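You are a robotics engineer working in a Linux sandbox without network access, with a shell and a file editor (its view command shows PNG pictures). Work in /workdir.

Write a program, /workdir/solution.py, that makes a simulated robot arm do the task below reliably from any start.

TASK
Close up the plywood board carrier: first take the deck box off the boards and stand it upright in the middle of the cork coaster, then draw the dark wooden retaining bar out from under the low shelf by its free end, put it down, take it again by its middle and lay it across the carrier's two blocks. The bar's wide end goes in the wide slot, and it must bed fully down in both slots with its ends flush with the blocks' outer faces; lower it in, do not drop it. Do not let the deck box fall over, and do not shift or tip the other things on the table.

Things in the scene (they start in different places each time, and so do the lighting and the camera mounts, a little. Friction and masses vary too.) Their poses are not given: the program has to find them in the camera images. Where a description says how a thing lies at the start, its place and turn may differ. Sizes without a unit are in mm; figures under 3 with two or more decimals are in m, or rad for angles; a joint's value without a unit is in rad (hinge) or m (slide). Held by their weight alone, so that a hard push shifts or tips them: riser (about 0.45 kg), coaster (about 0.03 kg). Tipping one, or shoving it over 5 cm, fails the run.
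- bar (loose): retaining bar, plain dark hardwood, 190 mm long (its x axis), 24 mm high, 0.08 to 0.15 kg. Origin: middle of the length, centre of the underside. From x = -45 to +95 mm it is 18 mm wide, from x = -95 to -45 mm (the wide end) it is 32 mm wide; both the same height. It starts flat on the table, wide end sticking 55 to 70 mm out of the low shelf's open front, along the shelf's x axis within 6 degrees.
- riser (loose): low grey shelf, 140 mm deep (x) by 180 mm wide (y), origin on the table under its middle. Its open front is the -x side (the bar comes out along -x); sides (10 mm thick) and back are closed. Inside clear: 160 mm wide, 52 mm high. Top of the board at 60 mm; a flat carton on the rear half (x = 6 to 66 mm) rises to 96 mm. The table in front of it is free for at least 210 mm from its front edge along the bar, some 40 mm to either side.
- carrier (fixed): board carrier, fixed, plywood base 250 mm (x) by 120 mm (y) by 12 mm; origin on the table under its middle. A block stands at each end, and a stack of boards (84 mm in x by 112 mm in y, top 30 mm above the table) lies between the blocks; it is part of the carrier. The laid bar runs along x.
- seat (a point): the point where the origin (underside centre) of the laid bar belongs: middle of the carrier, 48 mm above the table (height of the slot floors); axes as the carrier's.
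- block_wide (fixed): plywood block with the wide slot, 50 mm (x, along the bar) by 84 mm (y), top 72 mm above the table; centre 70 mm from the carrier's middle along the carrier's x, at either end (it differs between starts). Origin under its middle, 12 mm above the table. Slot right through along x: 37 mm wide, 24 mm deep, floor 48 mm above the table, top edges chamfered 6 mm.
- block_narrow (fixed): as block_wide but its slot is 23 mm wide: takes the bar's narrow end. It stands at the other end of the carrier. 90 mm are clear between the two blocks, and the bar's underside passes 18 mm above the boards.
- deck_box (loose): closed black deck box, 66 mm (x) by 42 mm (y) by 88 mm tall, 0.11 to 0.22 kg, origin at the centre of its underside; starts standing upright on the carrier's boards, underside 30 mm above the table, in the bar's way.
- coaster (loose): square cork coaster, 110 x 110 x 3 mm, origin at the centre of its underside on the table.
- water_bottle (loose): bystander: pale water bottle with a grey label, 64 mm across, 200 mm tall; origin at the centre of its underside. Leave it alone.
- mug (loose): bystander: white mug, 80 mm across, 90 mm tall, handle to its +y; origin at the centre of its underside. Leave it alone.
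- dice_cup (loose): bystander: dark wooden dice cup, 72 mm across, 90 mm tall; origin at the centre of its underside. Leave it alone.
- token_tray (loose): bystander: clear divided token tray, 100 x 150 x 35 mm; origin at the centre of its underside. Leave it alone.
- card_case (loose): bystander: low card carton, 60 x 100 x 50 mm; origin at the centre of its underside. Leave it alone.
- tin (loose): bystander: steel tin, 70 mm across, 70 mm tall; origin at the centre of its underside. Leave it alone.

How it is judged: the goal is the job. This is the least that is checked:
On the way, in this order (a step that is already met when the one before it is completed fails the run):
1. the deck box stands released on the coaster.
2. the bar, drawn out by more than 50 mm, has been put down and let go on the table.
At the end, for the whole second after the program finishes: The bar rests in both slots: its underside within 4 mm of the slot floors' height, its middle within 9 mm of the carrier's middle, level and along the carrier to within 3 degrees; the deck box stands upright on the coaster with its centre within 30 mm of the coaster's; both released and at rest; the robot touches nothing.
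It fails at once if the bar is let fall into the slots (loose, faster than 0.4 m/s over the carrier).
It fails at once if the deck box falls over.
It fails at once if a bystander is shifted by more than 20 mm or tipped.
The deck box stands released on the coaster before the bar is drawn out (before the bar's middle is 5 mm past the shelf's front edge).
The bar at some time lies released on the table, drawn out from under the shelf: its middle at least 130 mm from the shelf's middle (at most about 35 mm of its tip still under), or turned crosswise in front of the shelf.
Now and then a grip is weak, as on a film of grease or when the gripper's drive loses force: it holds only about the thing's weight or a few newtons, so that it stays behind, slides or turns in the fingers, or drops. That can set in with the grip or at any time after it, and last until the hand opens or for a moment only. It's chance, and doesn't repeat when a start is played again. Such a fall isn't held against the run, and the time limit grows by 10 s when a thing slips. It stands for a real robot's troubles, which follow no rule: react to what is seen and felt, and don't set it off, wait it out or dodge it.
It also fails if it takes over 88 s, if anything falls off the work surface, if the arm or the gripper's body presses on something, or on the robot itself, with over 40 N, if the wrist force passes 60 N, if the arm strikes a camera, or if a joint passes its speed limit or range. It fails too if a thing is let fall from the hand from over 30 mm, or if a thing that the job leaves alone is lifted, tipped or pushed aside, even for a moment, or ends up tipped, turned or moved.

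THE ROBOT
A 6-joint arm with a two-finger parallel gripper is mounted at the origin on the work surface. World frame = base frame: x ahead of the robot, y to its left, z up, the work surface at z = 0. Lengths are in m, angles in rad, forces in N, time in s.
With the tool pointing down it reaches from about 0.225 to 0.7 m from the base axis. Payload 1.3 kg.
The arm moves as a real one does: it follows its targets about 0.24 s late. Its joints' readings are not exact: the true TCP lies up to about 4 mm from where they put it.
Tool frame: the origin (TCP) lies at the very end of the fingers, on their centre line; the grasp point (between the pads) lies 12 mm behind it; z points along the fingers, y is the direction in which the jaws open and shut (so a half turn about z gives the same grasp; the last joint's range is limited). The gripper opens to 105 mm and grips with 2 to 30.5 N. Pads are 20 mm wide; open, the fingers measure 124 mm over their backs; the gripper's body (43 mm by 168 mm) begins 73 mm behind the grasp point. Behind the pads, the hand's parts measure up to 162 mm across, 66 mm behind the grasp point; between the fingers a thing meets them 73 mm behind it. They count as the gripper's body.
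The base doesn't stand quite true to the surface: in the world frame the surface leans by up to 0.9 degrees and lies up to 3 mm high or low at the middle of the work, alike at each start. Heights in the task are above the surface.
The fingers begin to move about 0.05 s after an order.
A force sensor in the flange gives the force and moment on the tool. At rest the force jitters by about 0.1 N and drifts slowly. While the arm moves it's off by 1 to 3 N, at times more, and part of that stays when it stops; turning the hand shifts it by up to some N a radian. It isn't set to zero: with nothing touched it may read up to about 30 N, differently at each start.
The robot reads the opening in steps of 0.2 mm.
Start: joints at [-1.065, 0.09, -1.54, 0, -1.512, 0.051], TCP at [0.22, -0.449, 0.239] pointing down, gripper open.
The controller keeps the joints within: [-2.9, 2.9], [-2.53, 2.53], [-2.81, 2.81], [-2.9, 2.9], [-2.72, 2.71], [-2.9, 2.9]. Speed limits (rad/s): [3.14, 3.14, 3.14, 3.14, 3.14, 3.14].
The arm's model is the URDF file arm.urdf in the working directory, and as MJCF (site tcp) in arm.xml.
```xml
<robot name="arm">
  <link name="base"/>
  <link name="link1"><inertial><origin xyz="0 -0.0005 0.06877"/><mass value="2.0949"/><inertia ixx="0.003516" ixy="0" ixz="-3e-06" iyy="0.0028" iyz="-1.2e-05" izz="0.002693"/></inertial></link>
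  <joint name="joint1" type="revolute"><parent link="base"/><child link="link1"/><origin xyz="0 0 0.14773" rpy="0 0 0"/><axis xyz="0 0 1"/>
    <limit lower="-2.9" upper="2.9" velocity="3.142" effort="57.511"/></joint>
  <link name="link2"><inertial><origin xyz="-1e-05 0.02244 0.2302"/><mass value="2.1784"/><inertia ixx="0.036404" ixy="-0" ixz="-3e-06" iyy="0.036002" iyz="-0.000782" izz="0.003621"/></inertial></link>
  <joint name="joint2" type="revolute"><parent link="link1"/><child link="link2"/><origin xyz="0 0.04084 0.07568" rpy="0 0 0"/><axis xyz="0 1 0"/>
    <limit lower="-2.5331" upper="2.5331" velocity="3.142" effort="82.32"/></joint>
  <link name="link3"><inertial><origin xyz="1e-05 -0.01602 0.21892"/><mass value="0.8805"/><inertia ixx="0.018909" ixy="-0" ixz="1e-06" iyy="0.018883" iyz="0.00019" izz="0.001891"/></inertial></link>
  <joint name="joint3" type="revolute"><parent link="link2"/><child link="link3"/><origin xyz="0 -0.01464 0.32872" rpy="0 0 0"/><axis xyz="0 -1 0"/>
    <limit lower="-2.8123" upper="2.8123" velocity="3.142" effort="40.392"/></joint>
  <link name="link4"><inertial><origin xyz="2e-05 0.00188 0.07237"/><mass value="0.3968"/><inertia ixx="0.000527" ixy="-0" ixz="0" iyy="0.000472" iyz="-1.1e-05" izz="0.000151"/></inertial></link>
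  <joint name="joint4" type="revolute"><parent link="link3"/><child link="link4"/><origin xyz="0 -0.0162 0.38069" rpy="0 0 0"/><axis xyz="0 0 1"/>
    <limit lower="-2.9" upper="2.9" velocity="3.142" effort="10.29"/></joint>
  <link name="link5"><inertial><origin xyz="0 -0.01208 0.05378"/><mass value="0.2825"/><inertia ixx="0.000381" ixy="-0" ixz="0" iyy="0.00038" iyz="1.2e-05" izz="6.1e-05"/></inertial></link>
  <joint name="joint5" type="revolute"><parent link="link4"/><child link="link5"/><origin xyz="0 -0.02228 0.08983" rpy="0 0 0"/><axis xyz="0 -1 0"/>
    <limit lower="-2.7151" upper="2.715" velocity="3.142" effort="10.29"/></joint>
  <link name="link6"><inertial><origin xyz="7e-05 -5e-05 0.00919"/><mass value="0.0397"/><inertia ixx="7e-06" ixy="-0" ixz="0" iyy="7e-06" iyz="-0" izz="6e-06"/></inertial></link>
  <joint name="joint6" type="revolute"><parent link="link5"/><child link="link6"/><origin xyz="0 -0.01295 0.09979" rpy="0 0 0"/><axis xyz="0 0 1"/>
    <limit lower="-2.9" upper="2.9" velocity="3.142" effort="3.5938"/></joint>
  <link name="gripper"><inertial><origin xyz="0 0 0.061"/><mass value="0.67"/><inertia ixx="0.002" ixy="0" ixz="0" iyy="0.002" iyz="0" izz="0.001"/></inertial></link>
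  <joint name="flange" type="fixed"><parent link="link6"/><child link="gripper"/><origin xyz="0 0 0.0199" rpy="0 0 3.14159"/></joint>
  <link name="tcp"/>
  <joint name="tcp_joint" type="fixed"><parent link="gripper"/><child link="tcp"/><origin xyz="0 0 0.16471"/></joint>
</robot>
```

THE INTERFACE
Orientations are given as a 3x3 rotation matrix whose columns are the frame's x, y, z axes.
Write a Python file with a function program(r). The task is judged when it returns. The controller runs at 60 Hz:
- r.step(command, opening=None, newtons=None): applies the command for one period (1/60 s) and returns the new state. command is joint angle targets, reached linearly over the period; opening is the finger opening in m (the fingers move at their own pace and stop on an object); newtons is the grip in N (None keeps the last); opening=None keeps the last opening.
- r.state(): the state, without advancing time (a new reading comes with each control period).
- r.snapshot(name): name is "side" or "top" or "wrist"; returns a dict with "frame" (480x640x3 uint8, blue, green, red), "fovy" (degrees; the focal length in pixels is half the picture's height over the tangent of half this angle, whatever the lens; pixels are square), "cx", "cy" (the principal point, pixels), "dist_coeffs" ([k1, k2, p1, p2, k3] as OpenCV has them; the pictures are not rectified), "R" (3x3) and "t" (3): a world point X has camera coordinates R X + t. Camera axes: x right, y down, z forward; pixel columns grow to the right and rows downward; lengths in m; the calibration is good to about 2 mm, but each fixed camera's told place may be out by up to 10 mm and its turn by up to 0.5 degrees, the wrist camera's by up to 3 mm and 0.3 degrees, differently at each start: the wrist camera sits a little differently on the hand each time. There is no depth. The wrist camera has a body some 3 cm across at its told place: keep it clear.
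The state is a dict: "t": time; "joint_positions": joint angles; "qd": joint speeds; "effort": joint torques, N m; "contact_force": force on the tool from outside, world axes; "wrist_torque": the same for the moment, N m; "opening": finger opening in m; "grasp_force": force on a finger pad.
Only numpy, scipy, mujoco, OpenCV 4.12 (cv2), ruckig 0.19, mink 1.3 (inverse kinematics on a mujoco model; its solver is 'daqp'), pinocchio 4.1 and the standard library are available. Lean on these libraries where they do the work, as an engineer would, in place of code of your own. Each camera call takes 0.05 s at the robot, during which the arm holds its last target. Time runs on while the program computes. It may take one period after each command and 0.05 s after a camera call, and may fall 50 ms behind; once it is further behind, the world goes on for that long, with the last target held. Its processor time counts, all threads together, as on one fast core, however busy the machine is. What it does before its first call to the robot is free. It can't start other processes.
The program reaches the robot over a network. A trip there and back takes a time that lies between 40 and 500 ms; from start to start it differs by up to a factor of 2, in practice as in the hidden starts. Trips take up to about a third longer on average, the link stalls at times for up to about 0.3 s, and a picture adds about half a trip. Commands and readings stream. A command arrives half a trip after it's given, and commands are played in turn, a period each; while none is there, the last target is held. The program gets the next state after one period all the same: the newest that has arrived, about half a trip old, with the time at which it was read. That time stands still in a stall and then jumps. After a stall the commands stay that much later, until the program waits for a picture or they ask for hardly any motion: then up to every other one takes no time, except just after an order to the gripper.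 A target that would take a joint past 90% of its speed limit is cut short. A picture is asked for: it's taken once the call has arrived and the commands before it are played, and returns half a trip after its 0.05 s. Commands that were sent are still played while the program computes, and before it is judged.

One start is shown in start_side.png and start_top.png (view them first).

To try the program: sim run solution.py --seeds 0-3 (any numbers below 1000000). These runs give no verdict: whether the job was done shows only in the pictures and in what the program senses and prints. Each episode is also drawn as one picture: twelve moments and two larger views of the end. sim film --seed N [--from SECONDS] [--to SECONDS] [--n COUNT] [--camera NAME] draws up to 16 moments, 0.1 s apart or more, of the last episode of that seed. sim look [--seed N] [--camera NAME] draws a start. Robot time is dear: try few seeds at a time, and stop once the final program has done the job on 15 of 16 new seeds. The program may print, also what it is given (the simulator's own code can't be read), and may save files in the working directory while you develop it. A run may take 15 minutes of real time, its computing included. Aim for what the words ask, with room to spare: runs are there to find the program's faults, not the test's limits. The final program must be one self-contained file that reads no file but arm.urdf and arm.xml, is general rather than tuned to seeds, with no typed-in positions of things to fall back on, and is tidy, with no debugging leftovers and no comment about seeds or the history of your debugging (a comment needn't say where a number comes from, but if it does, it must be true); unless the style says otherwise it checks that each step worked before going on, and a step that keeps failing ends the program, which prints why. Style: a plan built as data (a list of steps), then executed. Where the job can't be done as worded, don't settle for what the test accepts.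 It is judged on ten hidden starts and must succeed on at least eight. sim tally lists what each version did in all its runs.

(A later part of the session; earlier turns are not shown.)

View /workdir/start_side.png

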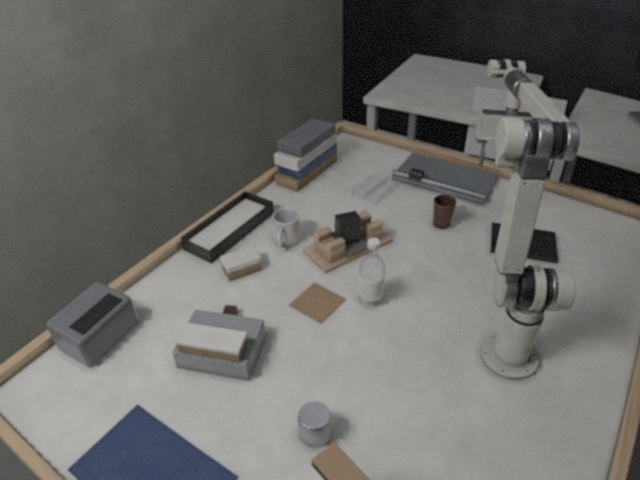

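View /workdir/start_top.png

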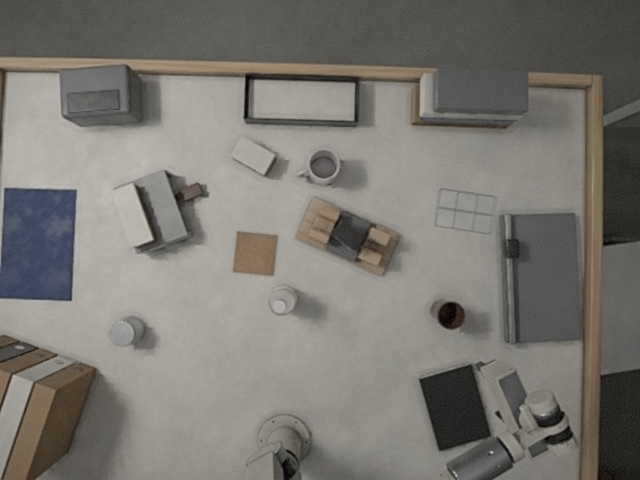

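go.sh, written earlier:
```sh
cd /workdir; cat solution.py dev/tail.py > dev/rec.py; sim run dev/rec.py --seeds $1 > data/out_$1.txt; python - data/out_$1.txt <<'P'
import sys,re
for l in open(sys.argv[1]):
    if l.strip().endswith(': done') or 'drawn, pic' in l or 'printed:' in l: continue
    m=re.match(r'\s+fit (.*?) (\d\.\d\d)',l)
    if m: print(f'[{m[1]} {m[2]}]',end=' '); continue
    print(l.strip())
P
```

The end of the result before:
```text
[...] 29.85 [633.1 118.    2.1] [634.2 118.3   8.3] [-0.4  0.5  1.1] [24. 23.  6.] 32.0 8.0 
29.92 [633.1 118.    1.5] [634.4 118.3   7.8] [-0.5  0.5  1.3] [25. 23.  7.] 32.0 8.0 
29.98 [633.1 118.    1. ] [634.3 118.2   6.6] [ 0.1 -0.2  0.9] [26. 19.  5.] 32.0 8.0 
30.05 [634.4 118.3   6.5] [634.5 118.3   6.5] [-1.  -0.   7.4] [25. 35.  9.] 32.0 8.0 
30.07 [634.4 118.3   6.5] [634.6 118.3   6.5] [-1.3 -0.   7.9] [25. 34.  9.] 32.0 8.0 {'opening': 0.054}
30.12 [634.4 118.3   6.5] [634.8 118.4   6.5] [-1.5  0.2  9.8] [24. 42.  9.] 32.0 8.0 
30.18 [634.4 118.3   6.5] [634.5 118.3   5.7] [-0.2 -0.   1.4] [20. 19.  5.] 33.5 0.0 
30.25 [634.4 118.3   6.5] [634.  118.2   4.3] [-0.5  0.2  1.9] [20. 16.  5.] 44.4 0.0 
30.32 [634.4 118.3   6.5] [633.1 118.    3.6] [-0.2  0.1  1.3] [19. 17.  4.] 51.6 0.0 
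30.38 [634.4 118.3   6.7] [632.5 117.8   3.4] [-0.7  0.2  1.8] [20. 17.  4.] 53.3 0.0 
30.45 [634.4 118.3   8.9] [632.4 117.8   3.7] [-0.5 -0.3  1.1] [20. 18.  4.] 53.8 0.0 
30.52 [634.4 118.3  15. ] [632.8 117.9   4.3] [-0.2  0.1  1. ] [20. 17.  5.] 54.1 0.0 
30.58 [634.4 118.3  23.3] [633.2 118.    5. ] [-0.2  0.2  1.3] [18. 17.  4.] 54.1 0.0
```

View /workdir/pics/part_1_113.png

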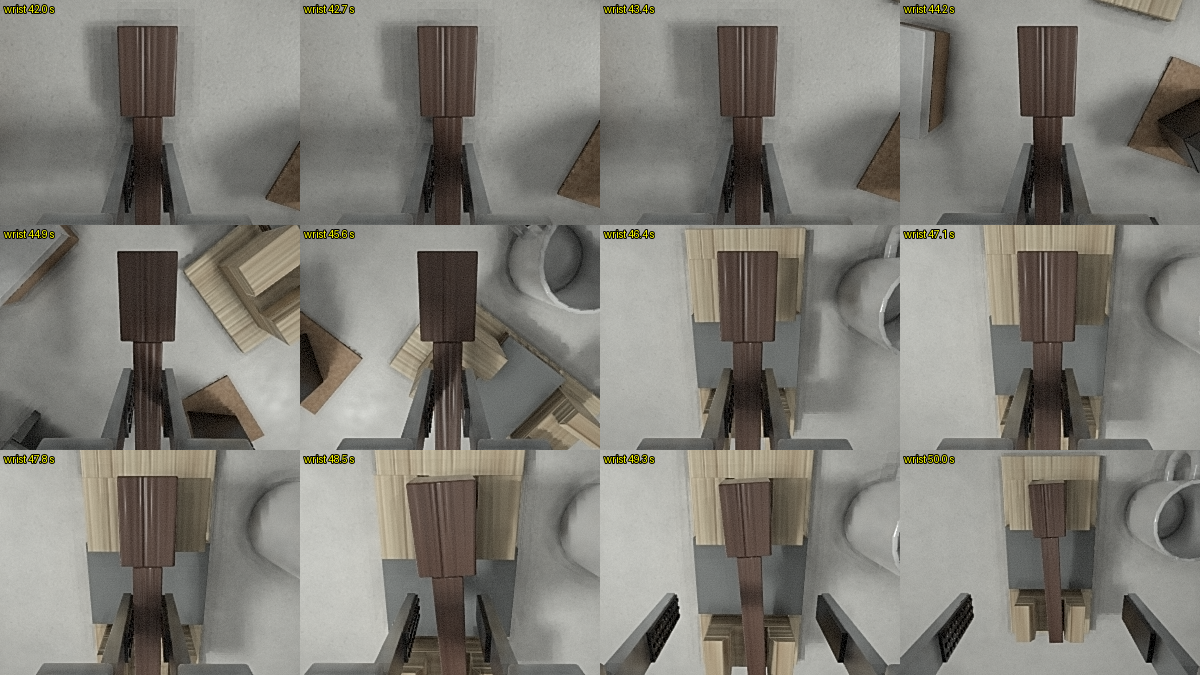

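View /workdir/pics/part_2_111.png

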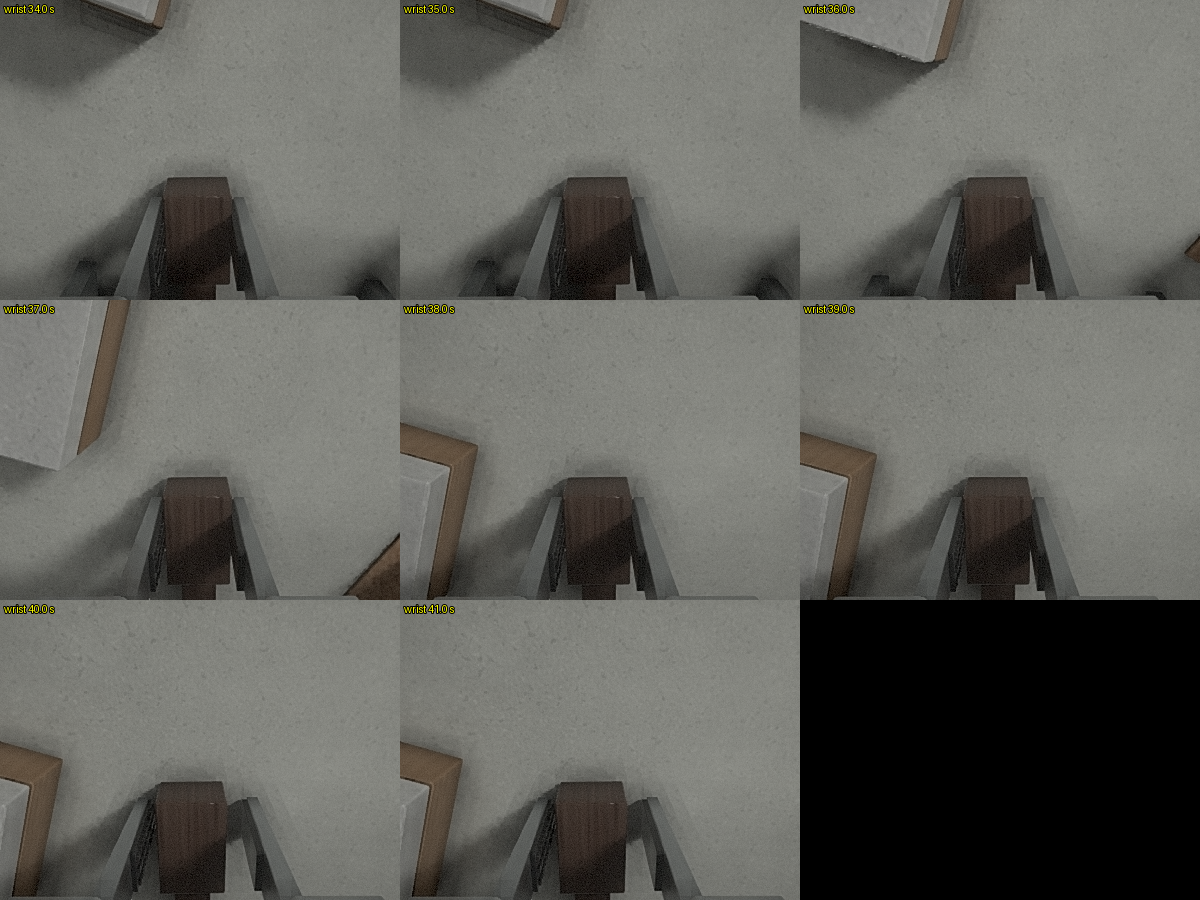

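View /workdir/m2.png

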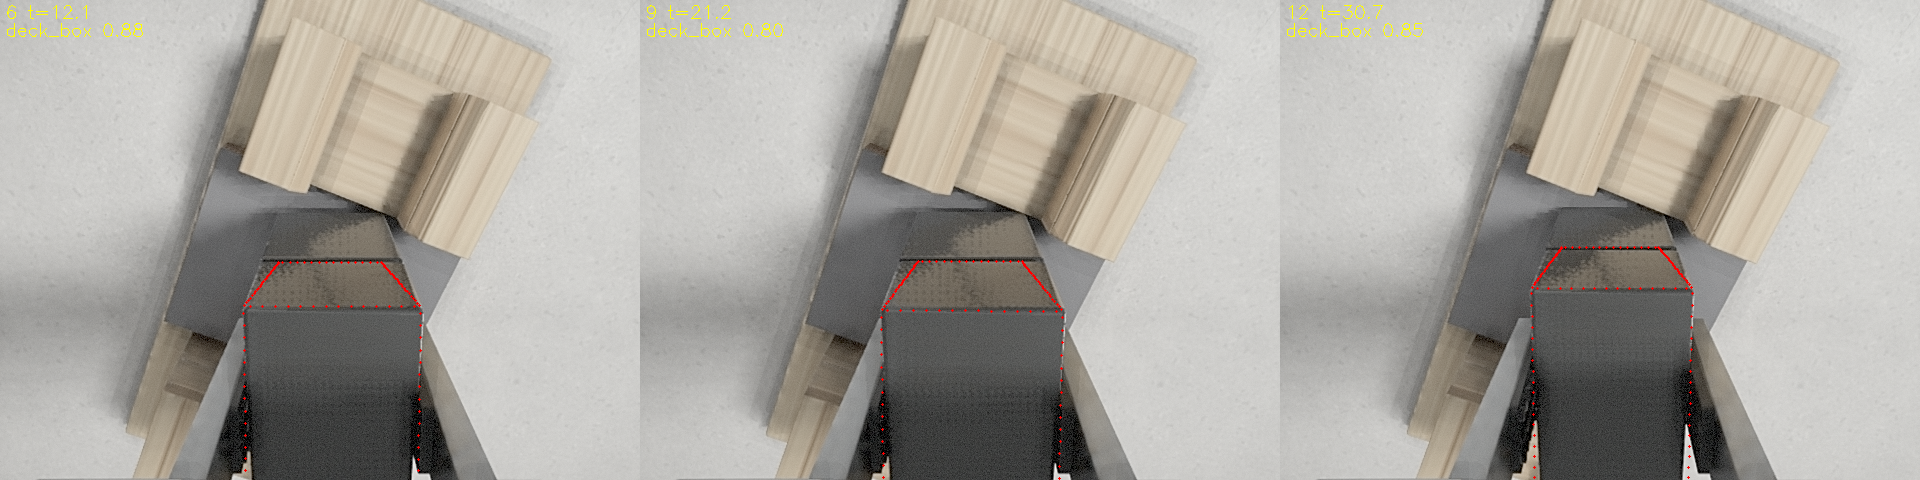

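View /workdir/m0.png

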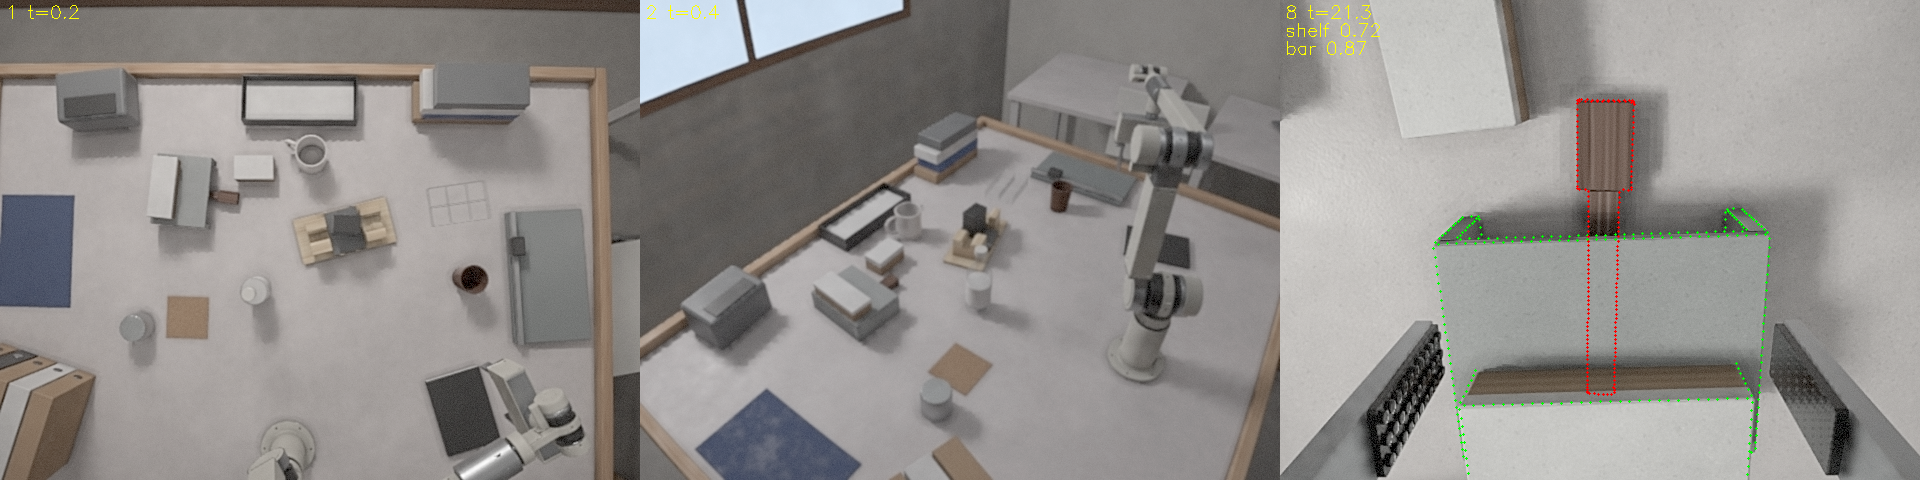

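```bash
cd /workdir && sed -n 1,560p solution.py
```

```bash
cd /workdir && sed -n 560,1100p solution.py
```

```bash
cd /workdir && cat dev/t10.py dev/tail.py dev/go.sh dev/show.py dev/t13.py; ls -la data | tail -70
```

```text
"""Close up the board carrier: deck box onto the coaster, bar out from under the shelf and into the slots.

The job is the list PLAN at the end of the file. The two fixed cameras give a rough map of the table, and the wrist
camera measures each thing, by fitting its edges, just before it is needed. All poses are in the table frame (z = 0 on
the surface). A hand pose is (x, y, z, yaw) of the TCP with the fingers pointing down and x toward the wrist camera.
"""
import itertools
from collections import Counter, deque
from contextlib import suppress
from typing import Callable, NamedTuple

import cv2
import mink
import mujoco
import numpy as np
import ruckig
from numpy.linalg import inv, norm
from scipy.optimize import differential_evolution, linear_sum_assignment
from scipy.spatial.transform import Rotation

cv2.setNumThreads(1)
MM = 1e-3
PERIOD = 1 / 60


class Failed(Exception):
    """A step did not work; the message says why."""


# ------------------------------------------------------------------------------------------------ geometry

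def pose(x=0.0, y=0.0, z=0.0, yaw=0.0):
    c, s = np.cos(yaw), np.sin(yaw)
    return np.array([[c, -s, 0, x], [s, c, 0, y], [0, 0, 1, z], [0, 0, 0, 1.0]])


def nudge(d):
    """Rigid motion from a shift d[:3] and a rotation vector d[3:]."""
    T = np.eye(4)
    T[:3, :3], T[:3, 3] = Rotation.from_rotvec(d[3:]).as_matrix(), d[:3]
    return T


def apply(T, points):
    return points @ T[:3, :3].T + T[:3, 3]


def yaw_of(T):
    return np.arctan2(T[1, 0], T[0, 0])


def tilt_of(T):
    return np.arccos(min(T[2, 2], 1.0))


def wrap(angle):
    return (angle + np.pi) % (2 * np.pi) - np.pi


def degrees(start, stop, step):
    return np.radians(np.arange(start, stop, step))


def turns(start, stop, step):
    return [pose(yaw=yaw) for yaw in degrees(start, stop, step)]


def hand_pose(T):
    """(x, y, z, yaw) of a frame, with the yaw wound so that the last joint is nearest its middle."""
    bearing = np.arctan2(T[1, 3], T[0, 3])
    return np.r_[T[:3, 3], bearing + wrap(yaw_of(T) - bearing)]


def raised(hand, z):
    return np.r_[hand[:2], z, hand[3]]


# The surface's lean and height in the base frame are the same at every start; measured with the wrist camera.
WORLD_FROM_TABLE = nudge([0, 0, -2.6 * MM, -0.0128, 0.0013, 0])
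TOOL_IN_HAND = np.diag([1.0, -1, -1, 1])


class Shape:
    """A union of boxes (x0, x1, y0, y1, z0, z1 in mm), with points sampled along its convex edges.
    `channels` weighs grey and warmth contrast when those edges are sought in a picture."""

    def __init__(self, boxes, spacing=4, channels=(1.0, 1.0)):
        boxes = np.array(boxes, float).reshape(-1, 3, 2) * MM
        self.low, self.high, self.channels = boxes[:, :, 0], boxes[:, :, 1], np.float32(channels)
        points, tangents = [], []
        for box, axis in itertools.product(boxes, range(3)):
            a, b = (axis + 1) % 3, (axis + 2) % 3
            count = int(np.ptp(box[axis]) / (spacing * MM))
            around = np.array([i * np.eye(3)[a] + j * np.eye(3)[b] for i in (-1, 1) for j in (-1, 1)]) * 0.1 * MM
            for u, v in itertools.product(box[a], box[b]):
                p = np.zeros((count, 3))
                p[:, axis] = box[axis, 0] + (np.arange(count) + 0.5) / max(count, 1) * np.ptp(box[axis])
                p[:, a], p[:, b] = u, v
                convex = self.holds(p[:, None] + around).sum(1) == 1
                points.append(p[convex])
                tangents.append(np.tile(np.eye(3)[axis], (convex.sum(), 1)))
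        self.points, self.tangents = np.vstack(points), np.vstack(tangents)

    def holds(self, points, depth=0.0):
        """Which of the points (own frame) lie inside one of the boxes, by more than `depth`."""
        return ((points[..., None, :] > self.low + depth) & (points[..., None, :] < self.high - depth)).all(-1).any(-1)

    def hides(self, points, eye, grow):
        """Which of the points (own frame) the shape, grown by `grow`, hides from the eye."""
        ray = (eye - points)[:, None] + 1e-12
        a = (self.low - grow - points[:, None]) / ray
        b = (self.high + grow - points[:, None]) / ray
        enter, leave = np.minimum(a, b).max(2), np.maximum(a, b).min(2)
        return ((enter < leave) & (leave > 0) & (enter < 1)).any(1)


def slotted_block(x, slot):
    posts = [(x - 25, x + 25, *sorted((side * inner, side * 42)), z0, z1)
             for side in (-1, 1) for inner, z0, z1 in ((slot / 2, 48, 66), (slot / 2 + 6, 66, 72))]
    return [(x - 25, x + 25, -42, 42, 12, 48)] + posts


def fingers(opening):
    y = opening / MM / 2
    return Shape([(-9, 9, *sorted((s * y, s * (y + 3))), 1, 45) for s in (-1, 1)]
                 + [(-10, 10, *sorted((s * (y + 3), s * (y + 9))), 0, 75) for s in (-1, 1)], 2)


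# The carrier's frame has the wide block at -x, so that the laid bar has the same axes.
CARRIER = Shape([(-125, 125, -60, 60, 0, 12), (-42, 42, -56, 56, 12, 30)]
                + slotted_block(-70, 37) + slotted_block(70, 23))
BAR = Shape([(-95, -45, -16, 16, 0, 24), (-45, 95, -9, 9, 0, 24)], 3, channels=(0.45, 1.1))
DECK_BOX = Shape([(-33, 33, -21, 21, 0, 88)], 3, channels=(1.3, 1.0))
COASTER = Shape([(-55, 55, -55, 55, 0, 3)])
SHELF = Shape([(-70, 70, -90, 90, 52, 60), (-70, 70, -90, -80, 0, 52), (-70, 70, 80, 90, 0, 52),
               (60, 70, -80, 80, 0, 52), (6, 66, -75, 75, 60, 96)], 5, channels=(1.5, 1.0))
SHAPES = {"carrier": CARRIER, "bar": BAR, "deck_box": DECK_BOX, "coaster": COASTER, "shelf": SHELF}
SEAT = pose(z=48 * MM)
ON_BOARDS = pose(z=30 * MM)
ON_COASTER = pose(z=3 * MM)


# ------------------------------------------------------------------------------------------------ fitting edges

# Expected errors of a first guess: x, y, z (m), then turns about x, y, z (rad).
SLIDING = np.array([0.01, 0.01, 0, 0, 0, 0.1])
RESTING = np.array([0.01, 0.01, 0.002, 0.004, 0.004, 0.1])
LOOSE = np.array([0.01, 0.01, 0.01, 0.02, 0.1, 0.1])
PINCHED = np.array([0.01, 0.001, 0.004, 0.002, 0.05, 0.005])


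class View:
    """One picture as (grey, warmth) relative to the table's colour, calibrated in the table frame."""

    def __init__(self, shot):
        T = np.eye(4)
        T[:3, :3], T[:3, 3] = shot["R"], shot["t"]
        self.from_table = T @ WORLD_FROM_TABLE
        self.size = np.array(shot["frame"].shape[1::-1])
        self.focal = self.size[1] / 2 / np.tan(np.radians(shot["fovy"]) / 2)
        self.centre = np.array([shot["cx"], shot["cy"]])
        self.distortion = np.array(shot["dist_coeffs"], float)
        b, g, r = cv2.split(np.sqrt(cv2.GaussianBlur(shot["frame"].astype(np.float32), (0, 0), 0.8) + 8))
        grey, warmth = (b + g + r) / 3, r - b
        some_grey, some_hue = grey[::4, ::4], (warmth / grey)[::4, ::4]
        warmth -= grey * np.median(some_hue[(some_grey > np.median(some_grey)) & (some_hue < 0.08)])
        self.image = cv2.merge([grey, 1.5 * warmth]) / np.float32(np.percentile(some_grey, 70))
        self.hand = None
        self.occluders = []

    @property
    def eye(self):
        return inv(self.from_table)[:3, 3]

    def project(self, points):
        p = apply(self.from_table, points)
        x, y = (p[..., k] / np.maximum(p[..., 2], MM) for k in (0, 1))
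        k1, k2, p1, p2, k3 = self.distortion
        r2 = np.minimum(x * x + y * y, 1.5)
        radial = 1 + r2 * (k1 + r2 * (k2 + r2 * k3))
        u = x * radial + 2 * p1 * x * y + p2 * (r2 + 2 * x * x)
        v = y * radial + 2 * p2 * x * y + p1 * (r2 + 2 * y * y)
        return np.stack([u, v], -1) * self.focal + self.centre

    def shows(self, pixels):
        return ((pixels > 5) & (pixels < self.size - 6)).all(-1)

    def edges(self, shape, T, reach, others):
        """For each visible edge point: the contrast along the edge's normal, from -reach to +reach pixels away,
        and how far the point moves along that normal with each of the shape's six motions."""
        points, eye = apply(T, shape.points), self.eye
        uv = self.project(points)
        seen = self.shows(uv) & ~shape.hides(shape.points, apply(inv(T), eye), -0.2 * MM)
        for other, U in (*self.occluders, *others):
            seen[seen] = ~other.hides(apply(inv(U), points[seen] + (0, 0, 2 * MM)), apply(inv(U), eye), 0.8 * MM)
        along = self.project(apply(T, shape.points + MM * shape.tangents)) - uv
        length = norm(along, axis=1)
        seen &= length > 0.3 * MM * self.focal / norm(points - eye, axis=1)
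        if seen.sum() < 20:
            return np.zeros((0, 2 * reach + 1)), np.zeros((0, 6))
        local, uv, along = shape.points[seen], uv[seen], along[seen] / length[seen, None]
        normal = along[:, ::-1] * (1, -1)
        motions = [np.broadcast_to(e, local.shape) for e in np.eye(3)] + [np.cross(e, local) for e in np.eye(3)]
        moved = self.project(apply(T, local + 1e-4 * np.array(motions))) - uv
        line = uv[:, None] + np.arange(-reach - 1, reach + 2)[:, None] * normal[:, None]
        profile = sum(sample(self.image, line + k * along[:, None]) for k in (-3, -1.5, 0, 1.5, 3)) / 5
        return norm((profile[:, 2:] - profile[:, :-2]) * shape.channels, axis=2), (moved * normal).sum(2).T / 1e-4


def sample(image, pixels):
    return cv2.remap(image, pixels.astype(np.float32), None, cv2.INTER_LINEAR, borderMode=cv2.BORDER_REPLICATE)


def saturate(contrast):
    return contrast ** 2 / (contrast ** 2 + 0.03 ** 2)


def search(view, shape, T, span, variants, others, axes):
    """Shift each variant of T by up to `span` along two of its axes; return the few poses that meet most edges."""
    pixels = span * view.focal / norm(view.eye - apply(T, shape.points.mean(0)))
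    ticks = np.linspace(-span, span, int(np.clip(pixels, 9, 41)) | 1)
    shifts = np.zeros((len(ticks) ** 2, 3), np.float32)
    shifts[:, axes] = list(itertools.product(ticks, repeat=2))
    reach, found = int(1.6 * pixels) + 8, []
    for variant in variants:
        contrast, jacobian = view.edges(shape, T @ variant, reach, others)
        if len(contrast):
            strength, jacobian = saturate(contrast), np.float32(jacobian)
            strength = cv2.blur(strength, (3, 1)) - cv2.blur(strength, (15, 1))
            moved = sum(jacobian[:, [k]] * shifts[:, k] for k in axes)
            index = np.clip((moved + (reach + 0.5)).astype(np.int32), 0, 2 * reach)
            score = np.take_along_axis(strength, index, 1).sum(0) / np.sqrt(len(index))
            found.append((score.max(), T @ variant @ pose(*shifts[score.argmax()])))
    return [candidate for _, candidate in sorted(found, key=lambda pair: -pair[0])[:3]] or [T]


class Fit(NamedTuple):
    pose: np.ndarray
    support: float      # share of the visible edge points that lie on an edge in the picture


def refine(view, shape, T, freedom, others=()):
    """Robust Gauss-Newton fit of the shape's edges, starting from T, whose expected errors are `freedom`."""
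    total, stiffness = np.zeros(6), np.diag(1 / np.maximum(freedom, 1e-7) ** 2)
    for reach in (7, 5, 4, 3, 3, 2):
        contrast, jacobian = view.edges(shape, T @ nudge(total), reach + 1, others)
        if not len(contrast):
            return Fit(T, 0.0)
        left, mid, right = contrast[:, :-2], contrast[:, 1:-1], contrast[:, 2:]
        offsets = np.arange(-reach, reach + 1)
        merit = ((mid >= left) & (mid > right)) * np.sqrt(mid) * np.exp(-0.5 * (offsets / (0.8 * reach)) ** 2)
        pick = np.arange(len(mid)), merit.argmax(1)
        trust = saturate(mid[pick]) * (merit[pick] > 0)
        between = 0.5 * (right - left)[pick] / np.maximum((2 * mid - left - right)[pick], 1e-9)
        miss = offsets[pick[1]] + between.clip(-1, 1)
        step = np.zeros(6)
        for _ in range(4):
            weight = 0.3 * trust / (1 + ((miss - jacobian @ step) / (0.35 * reach)) ** 2)
            step = np.linalg.solve(jacobian.T * weight @ jacobian + stiffness,
                                   jacobian.T @ (weight * miss) - stiffness @ total)
        total += step
    return Fit(T @ nudge(total), float(np.mean(trust * (abs(miss - jacobian @ step) < 1.3))))


def fit(view, shape, T, span, variants, freedom, others=(), axes=(0, 1)):
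    return best_fit(refine(view, shape, start, freedom, others)
                    for start in search(view, shape, T, span, variants, others, axes))


def best_fit(fits):
    return max(fits, key=lambda f: f.support)


def simplest_fit(likely, unlikely):
    """The likely fit, unless the other explains the picture clearly better."""
    return unlikely if unlikely.support > likely.support + 0.12 else likely


def trusted(found, name, least=0.45):
    if found.support < least:
        raise Failed(f"the {name} is not seen where it should be (edge support {found.support:.2f})")
    return found.pose


# ------------------------------------------------------------------------------------------------ finding things

def ramp(values, zero, one):
    return np.clip((values - zero) / (one - zero), 0, 1)


def loosely(score, cells):
    return cv2.dilate(score, cv2.getStructuringElement(cv2.MORPH_ELLIPSE, (2 * cells + 1,) * 2))


class PlanView:
    """A picture resampled onto level planes, on which a template is scored at every cell at once."""
    CELL = 3 * MM
    DIRECTIONS = 12

    def __init__(self, view, xs, ys):
        self.view, self.layers = view, {}
        self.xy = np.stack(np.meshgrid(np.arange(*xs, self.CELL), np.arange(*ys, self.CELL), indexing="ij"), -1)
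        self.vacant = np.ones(self.xy.shape[:2], bool)

    def pixels(self, xy, z):
        return self.view.project(np.dstack([xy, np.full(self.vacant.shape, z)]))

    def layer(self, z):
        """(grey, warmth) on the plane at height z; bare table outside the picture."""
        if z not in self.layers:
            pixels = self.pixels(self.xy, z)
            self.layers[z] = sample(self.view.image, pixels)
            self.layers[z][~self.view.shows(pixels)] = (1, 0)
        return self.layers[z]

    def grey(self, z):
        return self.layer(z)[..., 0].copy()

    def warm(self, z, full=0.12):
        return ramp(self.layer(z)[..., 1], 0, full)

    def edges(self, z, faint=0.02):
        """For each direction of an edge's normal: how clearly such an edge runs through each cell."""
        gx, gy = (cv2.Sobel(self.layer(z), cv2.CV_32F, dx, 1 - dx) / 4 for dx in (0, 1))
        xx, xy, yy = (p[..., 0] + p[..., 1] for p in (gx * gx, gx * gy, gy * gy))
        a, b = (p / (xx + yy + faint ** 2) for p in (xx - yy, 2 * xy))
        return [float(np.cos(t)) * a + float(np.sin(t)) * b for t in degrees(0, 360, 360 / self.DIRECTIONS)]

    def gather(self, maps, offsets):
        """Mean over k of maps[k], read at offsets[k] from each cell."""
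        h, w = self.vacant.shape
        total = np.zeros((h, w), np.float32)
        for values, (i, j) in zip(maps, np.rint(offsets / self.CELL).astype(int)):
            total[max(-i, 0):h - max(i, 0), max(-j, 0):w - max(j, 0)] += \
                values[max(i, 0):h + min(i, 0), max(j, 0):w + min(j, 0)]
        return total / len(offsets)

    def patch(self, values, xs, ys, yaw):
        """Mean of the values on the lattice xs by ys (mm), turned by yaw, about each cell."""
        points = np.array(list(itertools.product(xs, ys))) * MM @ pose(yaw=yaw)[:2, :2].T
        return self.gather([values] * len(points), points)

    def ring(self, values, radius):
        angles = degrees(0, 360, 15)
        return self.gather([values] * len(angles), radius * np.c_[np.cos(angles), np.sin(angles)])

    def outline(self, edges, points, normals):
        index = np.rint(normals / np.pi * self.DIRECTIONS).astype(int) % self.DIRECTIONS
        return self.gather([edges[k] for k in index], points)

    def circle(self, z, radius, faint=0.02):
        angles = degrees(0, 360, 7.5)
        return self.outline(self.edges(z, faint), radius * np.c_[np.cos(angles), np.sin(angles)], angles).clip(0)

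    def rectangle(self, edges, length, width, yaw):
        u, one = np.linspace(-0.85, 0.85, 8), np.ones(8)
        points = np.vstack([np.c_[one, u], np.c_[-one, u], np.c_[u, one], np.c_[u, -one]]) * (length / 2, width / 2)
        return self.outline(edges, points @ pose(yaw=yaw)[:2, :2].T, yaw + np.repeat([0, np.pi / 2], 16))

    def flanks(self, profile):
        """How clearly both upright sides of a round body, given as (height, radius) pairs, show at each cell."""
        gx, gy = (norm(cv2.blur(cv2.Sobel(self.view.image, cv2.CV_32F, dx, 1 - dx) / 4, (1, 5)), axis=2)
                  for dx in (1, 0))
        upright = cv2.dilate((gx ** 2 - gy ** 2) / (gx ** 2 + gy ** 2 + 0.012 ** 2), np.ones((1, 3)))
        sight = self.xy - self.view.eye[:2]
        across = sight[..., ::-1] * (1, -1) / norm(sight, axis=2, keepdims=True)
        sides = [[sample(upright, self.pixels(self.xy + side * radius * across, z)) for z, radius in profile]
                 for side in (-1, 1)]
        return np.mean(sides, axis=1).min(0).clip(0)

    def inside(self, T, length, width):
        return (abs((self.xy - T[:2, 3]) @ T[:2, :2]) < (length / 2, width / 2)).all(2)

    def best(self, score_at, yaws=(0.0,), where=True):
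        """The vacant pose on the table with the highest score, and that score."""
        found = Fit(np.eye(4), -np.inf)
        for yaw in yaws:
            score = np.where(self.vacant & where, score_at(yaw), -np.inf)
            cell = np.unravel_index(score.argmax(), score.shape)
            if score[cell] > found.support:
                found = Fit(pose(*self.xy[cell], yaw=yaw), float(score[cell]))
        return found


class Survey:
    """Rough poses of everything on the table in front of the robot, from the two fixed cameras."""

    def __init__(self, top, side):
        self.above, self.aside = (PlanView(view, (0.1, 0.88), (-0.66, 0.66)) for view in (top, side))
        x, y = self.above.xy[..., 0], self.above.xy[..., 1]
        self.above.vacant = (x > 0.17) & (x > 0.42 * abs(y)) & (x < 0.82)
        self.poses = {}
        self.find_carrier_and_coaster()
        self.find_shelf_and_bar()
        self.find_round_things()
        self.find_case_and_tray()

    def keep(self, name, found, length, width, least=0.25):
        """Note a thing's pose, and keep later searches out of the area around it."""
        self.poses[name] = trusted(found, name, least)
        self.above.vacant &= ~self.above.inside(found.pose, length, width)

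    def find_carrier_and_coaster(self):
        plan = self.above
        wood, cork, edges = plan.warm(0.02), cv2.blur(plan.warm(0.003), (25, 25)), plan.edges(0.003)

        def carrier(yaw):
            beyond = plan.patch(wood, (-135, 135), (-45, 45), yaw) + plan.patch(wood, (-110, 110), (-70, 70), yaw)
            return (plan.patch(wood, (-115, -60, 60, 115), (-50, 0, 50), yaw)
                    - plan.patch(wood, (-25, 25), (-40, 0, 40), yaw) - beyond / 2)

        self.keep("carrier", plan.best(carrier, degrees(0, 180, 4)), 0.29, 0.16)
        self.keep("coaster", plan.best(lambda yaw: plan.rectangle(edges, 0.11, 0.11, yaw) * cork, degrees(0, 90, 6)),
                  0.15, 0.15)
        # The coaster shows how far the two cameras disagree.
        top, side = plan.view, self.aside.view
        by_top, by_side = (fit(view, COASTER, self.poses["coaster"], 0.03, turns(0, 1, 1), SLIDING).pose
                           for view in (top, side))
        side.from_table = side.from_table @ pose(*(by_side - by_top)[:2, 3])
        self.poses["coaster"] = by_top

    def find_shelf_and_bar(self):
        """The shelf is a board's and a carton's outline with a stub of dark wood before its mouth."""
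        plan = self.above
        wood, board, carton = plan.warm(0.024, 0.06), plan.edges(0.06), plan.edges(0.096)
        stub = cv2.blur(wood * ramp(plan.grey(0.024), 0.97, 0.87), (7, 7)) - 1.5 * plan.ring(wood, 0.042)
        stub_near = loosely(stub.clip(0), 10)

        def shelf(yaw):
            outlines = (plan.rectangle(board, 0.14, 0.18, yaw)
                        + plan.patch(plan.rectangle(carton, 0.06, 0.16, yaw), [36], [0], yaw))
            return outlines / 2 * plan.patch(stub_near, [-107], [0], yaw)

        self.keep("shelf", plan.best(shelf, degrees(0, 360, 6)), 0.18, 0.22, least=0.15)
        mouth = self.poses["shelf"] @ pose(-0.11)
        self.keep("bar", plan.best(lambda _: stub, [yaw_of(mouth)], plan.inside(mouth, 0.05, 0.15)), 0.1, 0.08)
        self.poses["bar"] = self.poses["bar"] @ pose(0.07)

    def find_round_things(self):
        """The four round things resemble each other, so they are shared out jointly among the likeliest spots."""
        plan = self.above

        def rim(z, radius):
            return np.sqrt(plan.circle(z, radius) * loosely(self.aside.circle(z, radius), 3))

        grey = plan.grey(0.09)
        lip = plan.ring(grey, 0.038)
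        body = self.aside.flanks([(z, 0.032) for z in (0.04, 0.065, 0.09, 0.115)] + [(0.17, 0.013), (0.19, 0.015)])
        label_and_cap = (plan.circle(0.1, 0.031, faint=0.012) + plan.circle(0.2, 0.015, faint=0.012)) / 2
        scores = {
            "dice_cup": rim(0.09, 0.036) * cv2.blur(ramp(grey, 0.85, 0.65), (15, 15)),
            "mug": plan.circle(0.09, 0.035) * ramp(lip - plan.ring(grey, 0.026), 0, 0.1) * ramp(lip, 0.8, 0.92),
            "bottle": np.sqrt(label_and_cap * loosely(body, 2)),
            "tin": rim(0.07, 0.035),
        }
        spots, left = [], np.max(list(scores.values()), axis=0) * plan.vacant
        for _ in range(7):
            distance = norm(plan.xy - plan.xy[np.unravel_index(left.argmax(), left.shape)], axis=2)
            spots.append(distance < 0.02)
            left[distance < 0.07] = 0
        table = [[score[spot].max() for spot in spots] for score in scores.values()]
        for (name, score), k in zip(scores.items(), linear_sum_assignment(table, maximize=True)[1]):
            self.keep(name, plan.best(lambda _: score, where=spots[k]), 0.11, 0.11, 0.25 if name == "bottle" else 0)

    def find_case_and_tray(self):
        """The card case has a pale lid over brown sides; the clear tray shows only as a grid of thin lines."""
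        plan, aside = self.above, self.aside
        lid, lid_aside = plan.edges(0.05), aside.edges(0.05)
        colours = (cv2.blur(ramp(plan.grey(0.05), 0.8, 0.9), (15, 15))
                   * cv2.blur(loosely(aside.warm(0.012, 0.06), 10), (15, 15)))
        lines = (ramp(cv2.morphologyEx(plan.grey(0.035), cv2.MORPH_BLACKHAT, np.ones((5, 5))), 0, 0.02)
                 * cv2.blur(ramp(plan.grey(0.035), 0.8, 0.9), (9, 9)))

        def case(yaw):
            return colours * (plan.rectangle(lid, 0.06, 0.1, yaw)
                              + loosely(aside.rectangle(lid_aside, 0.06, 0.1, yaw), 2)) / 2

        def tray(yaw):
            walls = (plan.patch(lines, (-49, 0, 49), (-50, 0, 50), yaw)
                     + plan.patch(lines, (-25, 25), (-74, -25, 25, 74), yaw))
            return walls / 2 - plan.patch(lines, (-25, 25), (-50, 0, 50), yaw)

        self.keep("card_case", plan.best(case, degrees(0, 180, 9)), 0.16, 0.2, least=0)
        self.keep("tray", plan.best(tray, degrees(0, 180, 5)), 0.12, 0.17, least=0)


def plan_around(view, point):
    return PlanView(view, point[0] + np.array([-0.27, 0.27]), point[1] + np.array([-0.27, 0.27]))


def spot_deck_box(view, near, z):
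    """Rough pose of the deck box, standing at height z anywhere around the point `near`."""
    plan = plan_around(view, near)
    black = ramp(plan.grey(z + 0.088), 0.85, 0.65) * (1 - plan.warm(z + 0.088, 0.05))
    edges = plan.edges(z + 0.088)
    return pose(z=z) @ plan.best(lambda yaw: plan.rectangle(edges, 0.066, 0.042, yaw)
                                 * plan.patch(black, (-25, 0, 25), (-13, 13), yaw), degrees(0, 180, 6)).pose


def spot_bar(view, near, z):
    """Rough pose of the bar, lying at height z anywhere around the point `near`."""
    plan = plan_around(view, near)
    wood = plan.warm(z + 0.024, 0.04) * ramp(plan.grey(z + 0.024), 0.9, 0.75)

    def bar(yaw):
        head = plan.patch(wood, (-88, -70, -52), (-11, 0, 11), yaw) - plan.patch(wood, (-88, -70, -52), (-25, 25), yaw)
        shaft = plan.patch(wood, range(-35, 95, 18), [0], yaw) - plan.patch(wood, range(-35, 95, 18), (-17, 17), yaw)
        return head + shaft - plan.patch(wood, [-105], (-8, 8), yaw) / 2

    return pose(z=z) @ plan.best(bar, degrees(0, 360, 4)).pose


# ------------------------------------------------------------------------------------------------ clearance

# Obstacles are rounded boxes (x, y, half length, half width, rounding, bottom, top), in mm in each thing's frame.
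OBSTACLES = {name: np.array(rows, float) * MM for name, rows in {
    "carrier": [(0, 0, 125, 60, 0, 0, 12), (0, 0, 42, 56, 0, 0, 30), (-70, 0, 25, 42, 0, 0, 72),
                (70, 0, 25, 42, 0, 0, 72)],
    "shelf": [(0, 0, 70, 90, 0, 52, 60), (0, -85, 70, 5, 0, 0, 52), (0, 85, 70, 5, 0, 0, 52),
              (36, 0, 30, 75, 0, 60, 96)],
    "coaster": [(0, 0, 55, 55, 0, 0, 3)],
    "deck_box": [(0, 0, 33, 21, 0, 0, 88)],
    "bar": [(0, 0, 95, 16, 0, 0, 24)],
    "bottle": [(0, 0, 0, 0, 33, 0, 160), (0, 0, 0, 0, 24, 0, 203)],
    "mug": [(0, 0, 0, 0, 41, 0, 90), (0, 0, 0, 0, 68, 0, 80)],     # the wider one covers the handle at any turn
    "dice_cup": [(0, 0, 0, 0, 37, 0, 90)],
    "tin": [(0, 0, 0, 0, 36, 0, 70)],
    "card_case": [(0, 0, 31, 51, 0, 0, 50)],
    "tray": [(0, 0, 51, 76, 0, 0, 35)],
}.items()}

# Moving bodies are upright cylinders (x, y, radius, bottom, top), in mm in their own frame.
PALM = np.array([(0, y, 27, 76, 400) for y in (-62, -31, 0, 31, 62)]
                + [(0, 0, 55, 165, 400), (50, 0, 22, 125, 400), (81, 0, 23, 125, 400)]) * MM
LOADS = {
    "bar": np.array([(x, y, 9, 0, 24) for x in (-88, -70, -52) for y in (-8, 8)]
                    + [(x, 0, 10, 0, 24) for x in np.linspace(-32, 88, 8)]) * MM,
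    "deck_box": np.array([(x, y, 13, 0, 88) for x in (-23, 0, 23) for y in (-11, 11)]) * MM,
}
ROOMY = 25 * MM         # clearance beyond which nothing is gained
TIGHT = 4 * MM          # clearance below which a move is refused
HEADROOM = 14 * MM      # height kept over things that are passed


def hand_body(opening):
    return np.vstack([PALM, [(0, side * (opening / 2 + 4 * MM), 11 * MM, 0, 0.08) for side in (-1, 1)]])


def load_body(name, in_hand):
    rows = LOADS[name]
    base = apply(in_hand, rows[:, [0, 1, 3]])
    return np.c_[base[:, :2], rows[:, 2], base[:, 2], base[:, 2] + rows[:, 4]]


class Space:
    """Distances between a moving body and the given things {name: pose}, for whole arrays of hand poses."""

    def __init__(self, things):
        rows = [(*apply(T, np.r_[row[:2], 0])[:2], yaw_of(T), *row[2:5], *(row[5:] + T[2, 3]))
                for name, T in things.items() for row in OBSTACLES[name]]
```

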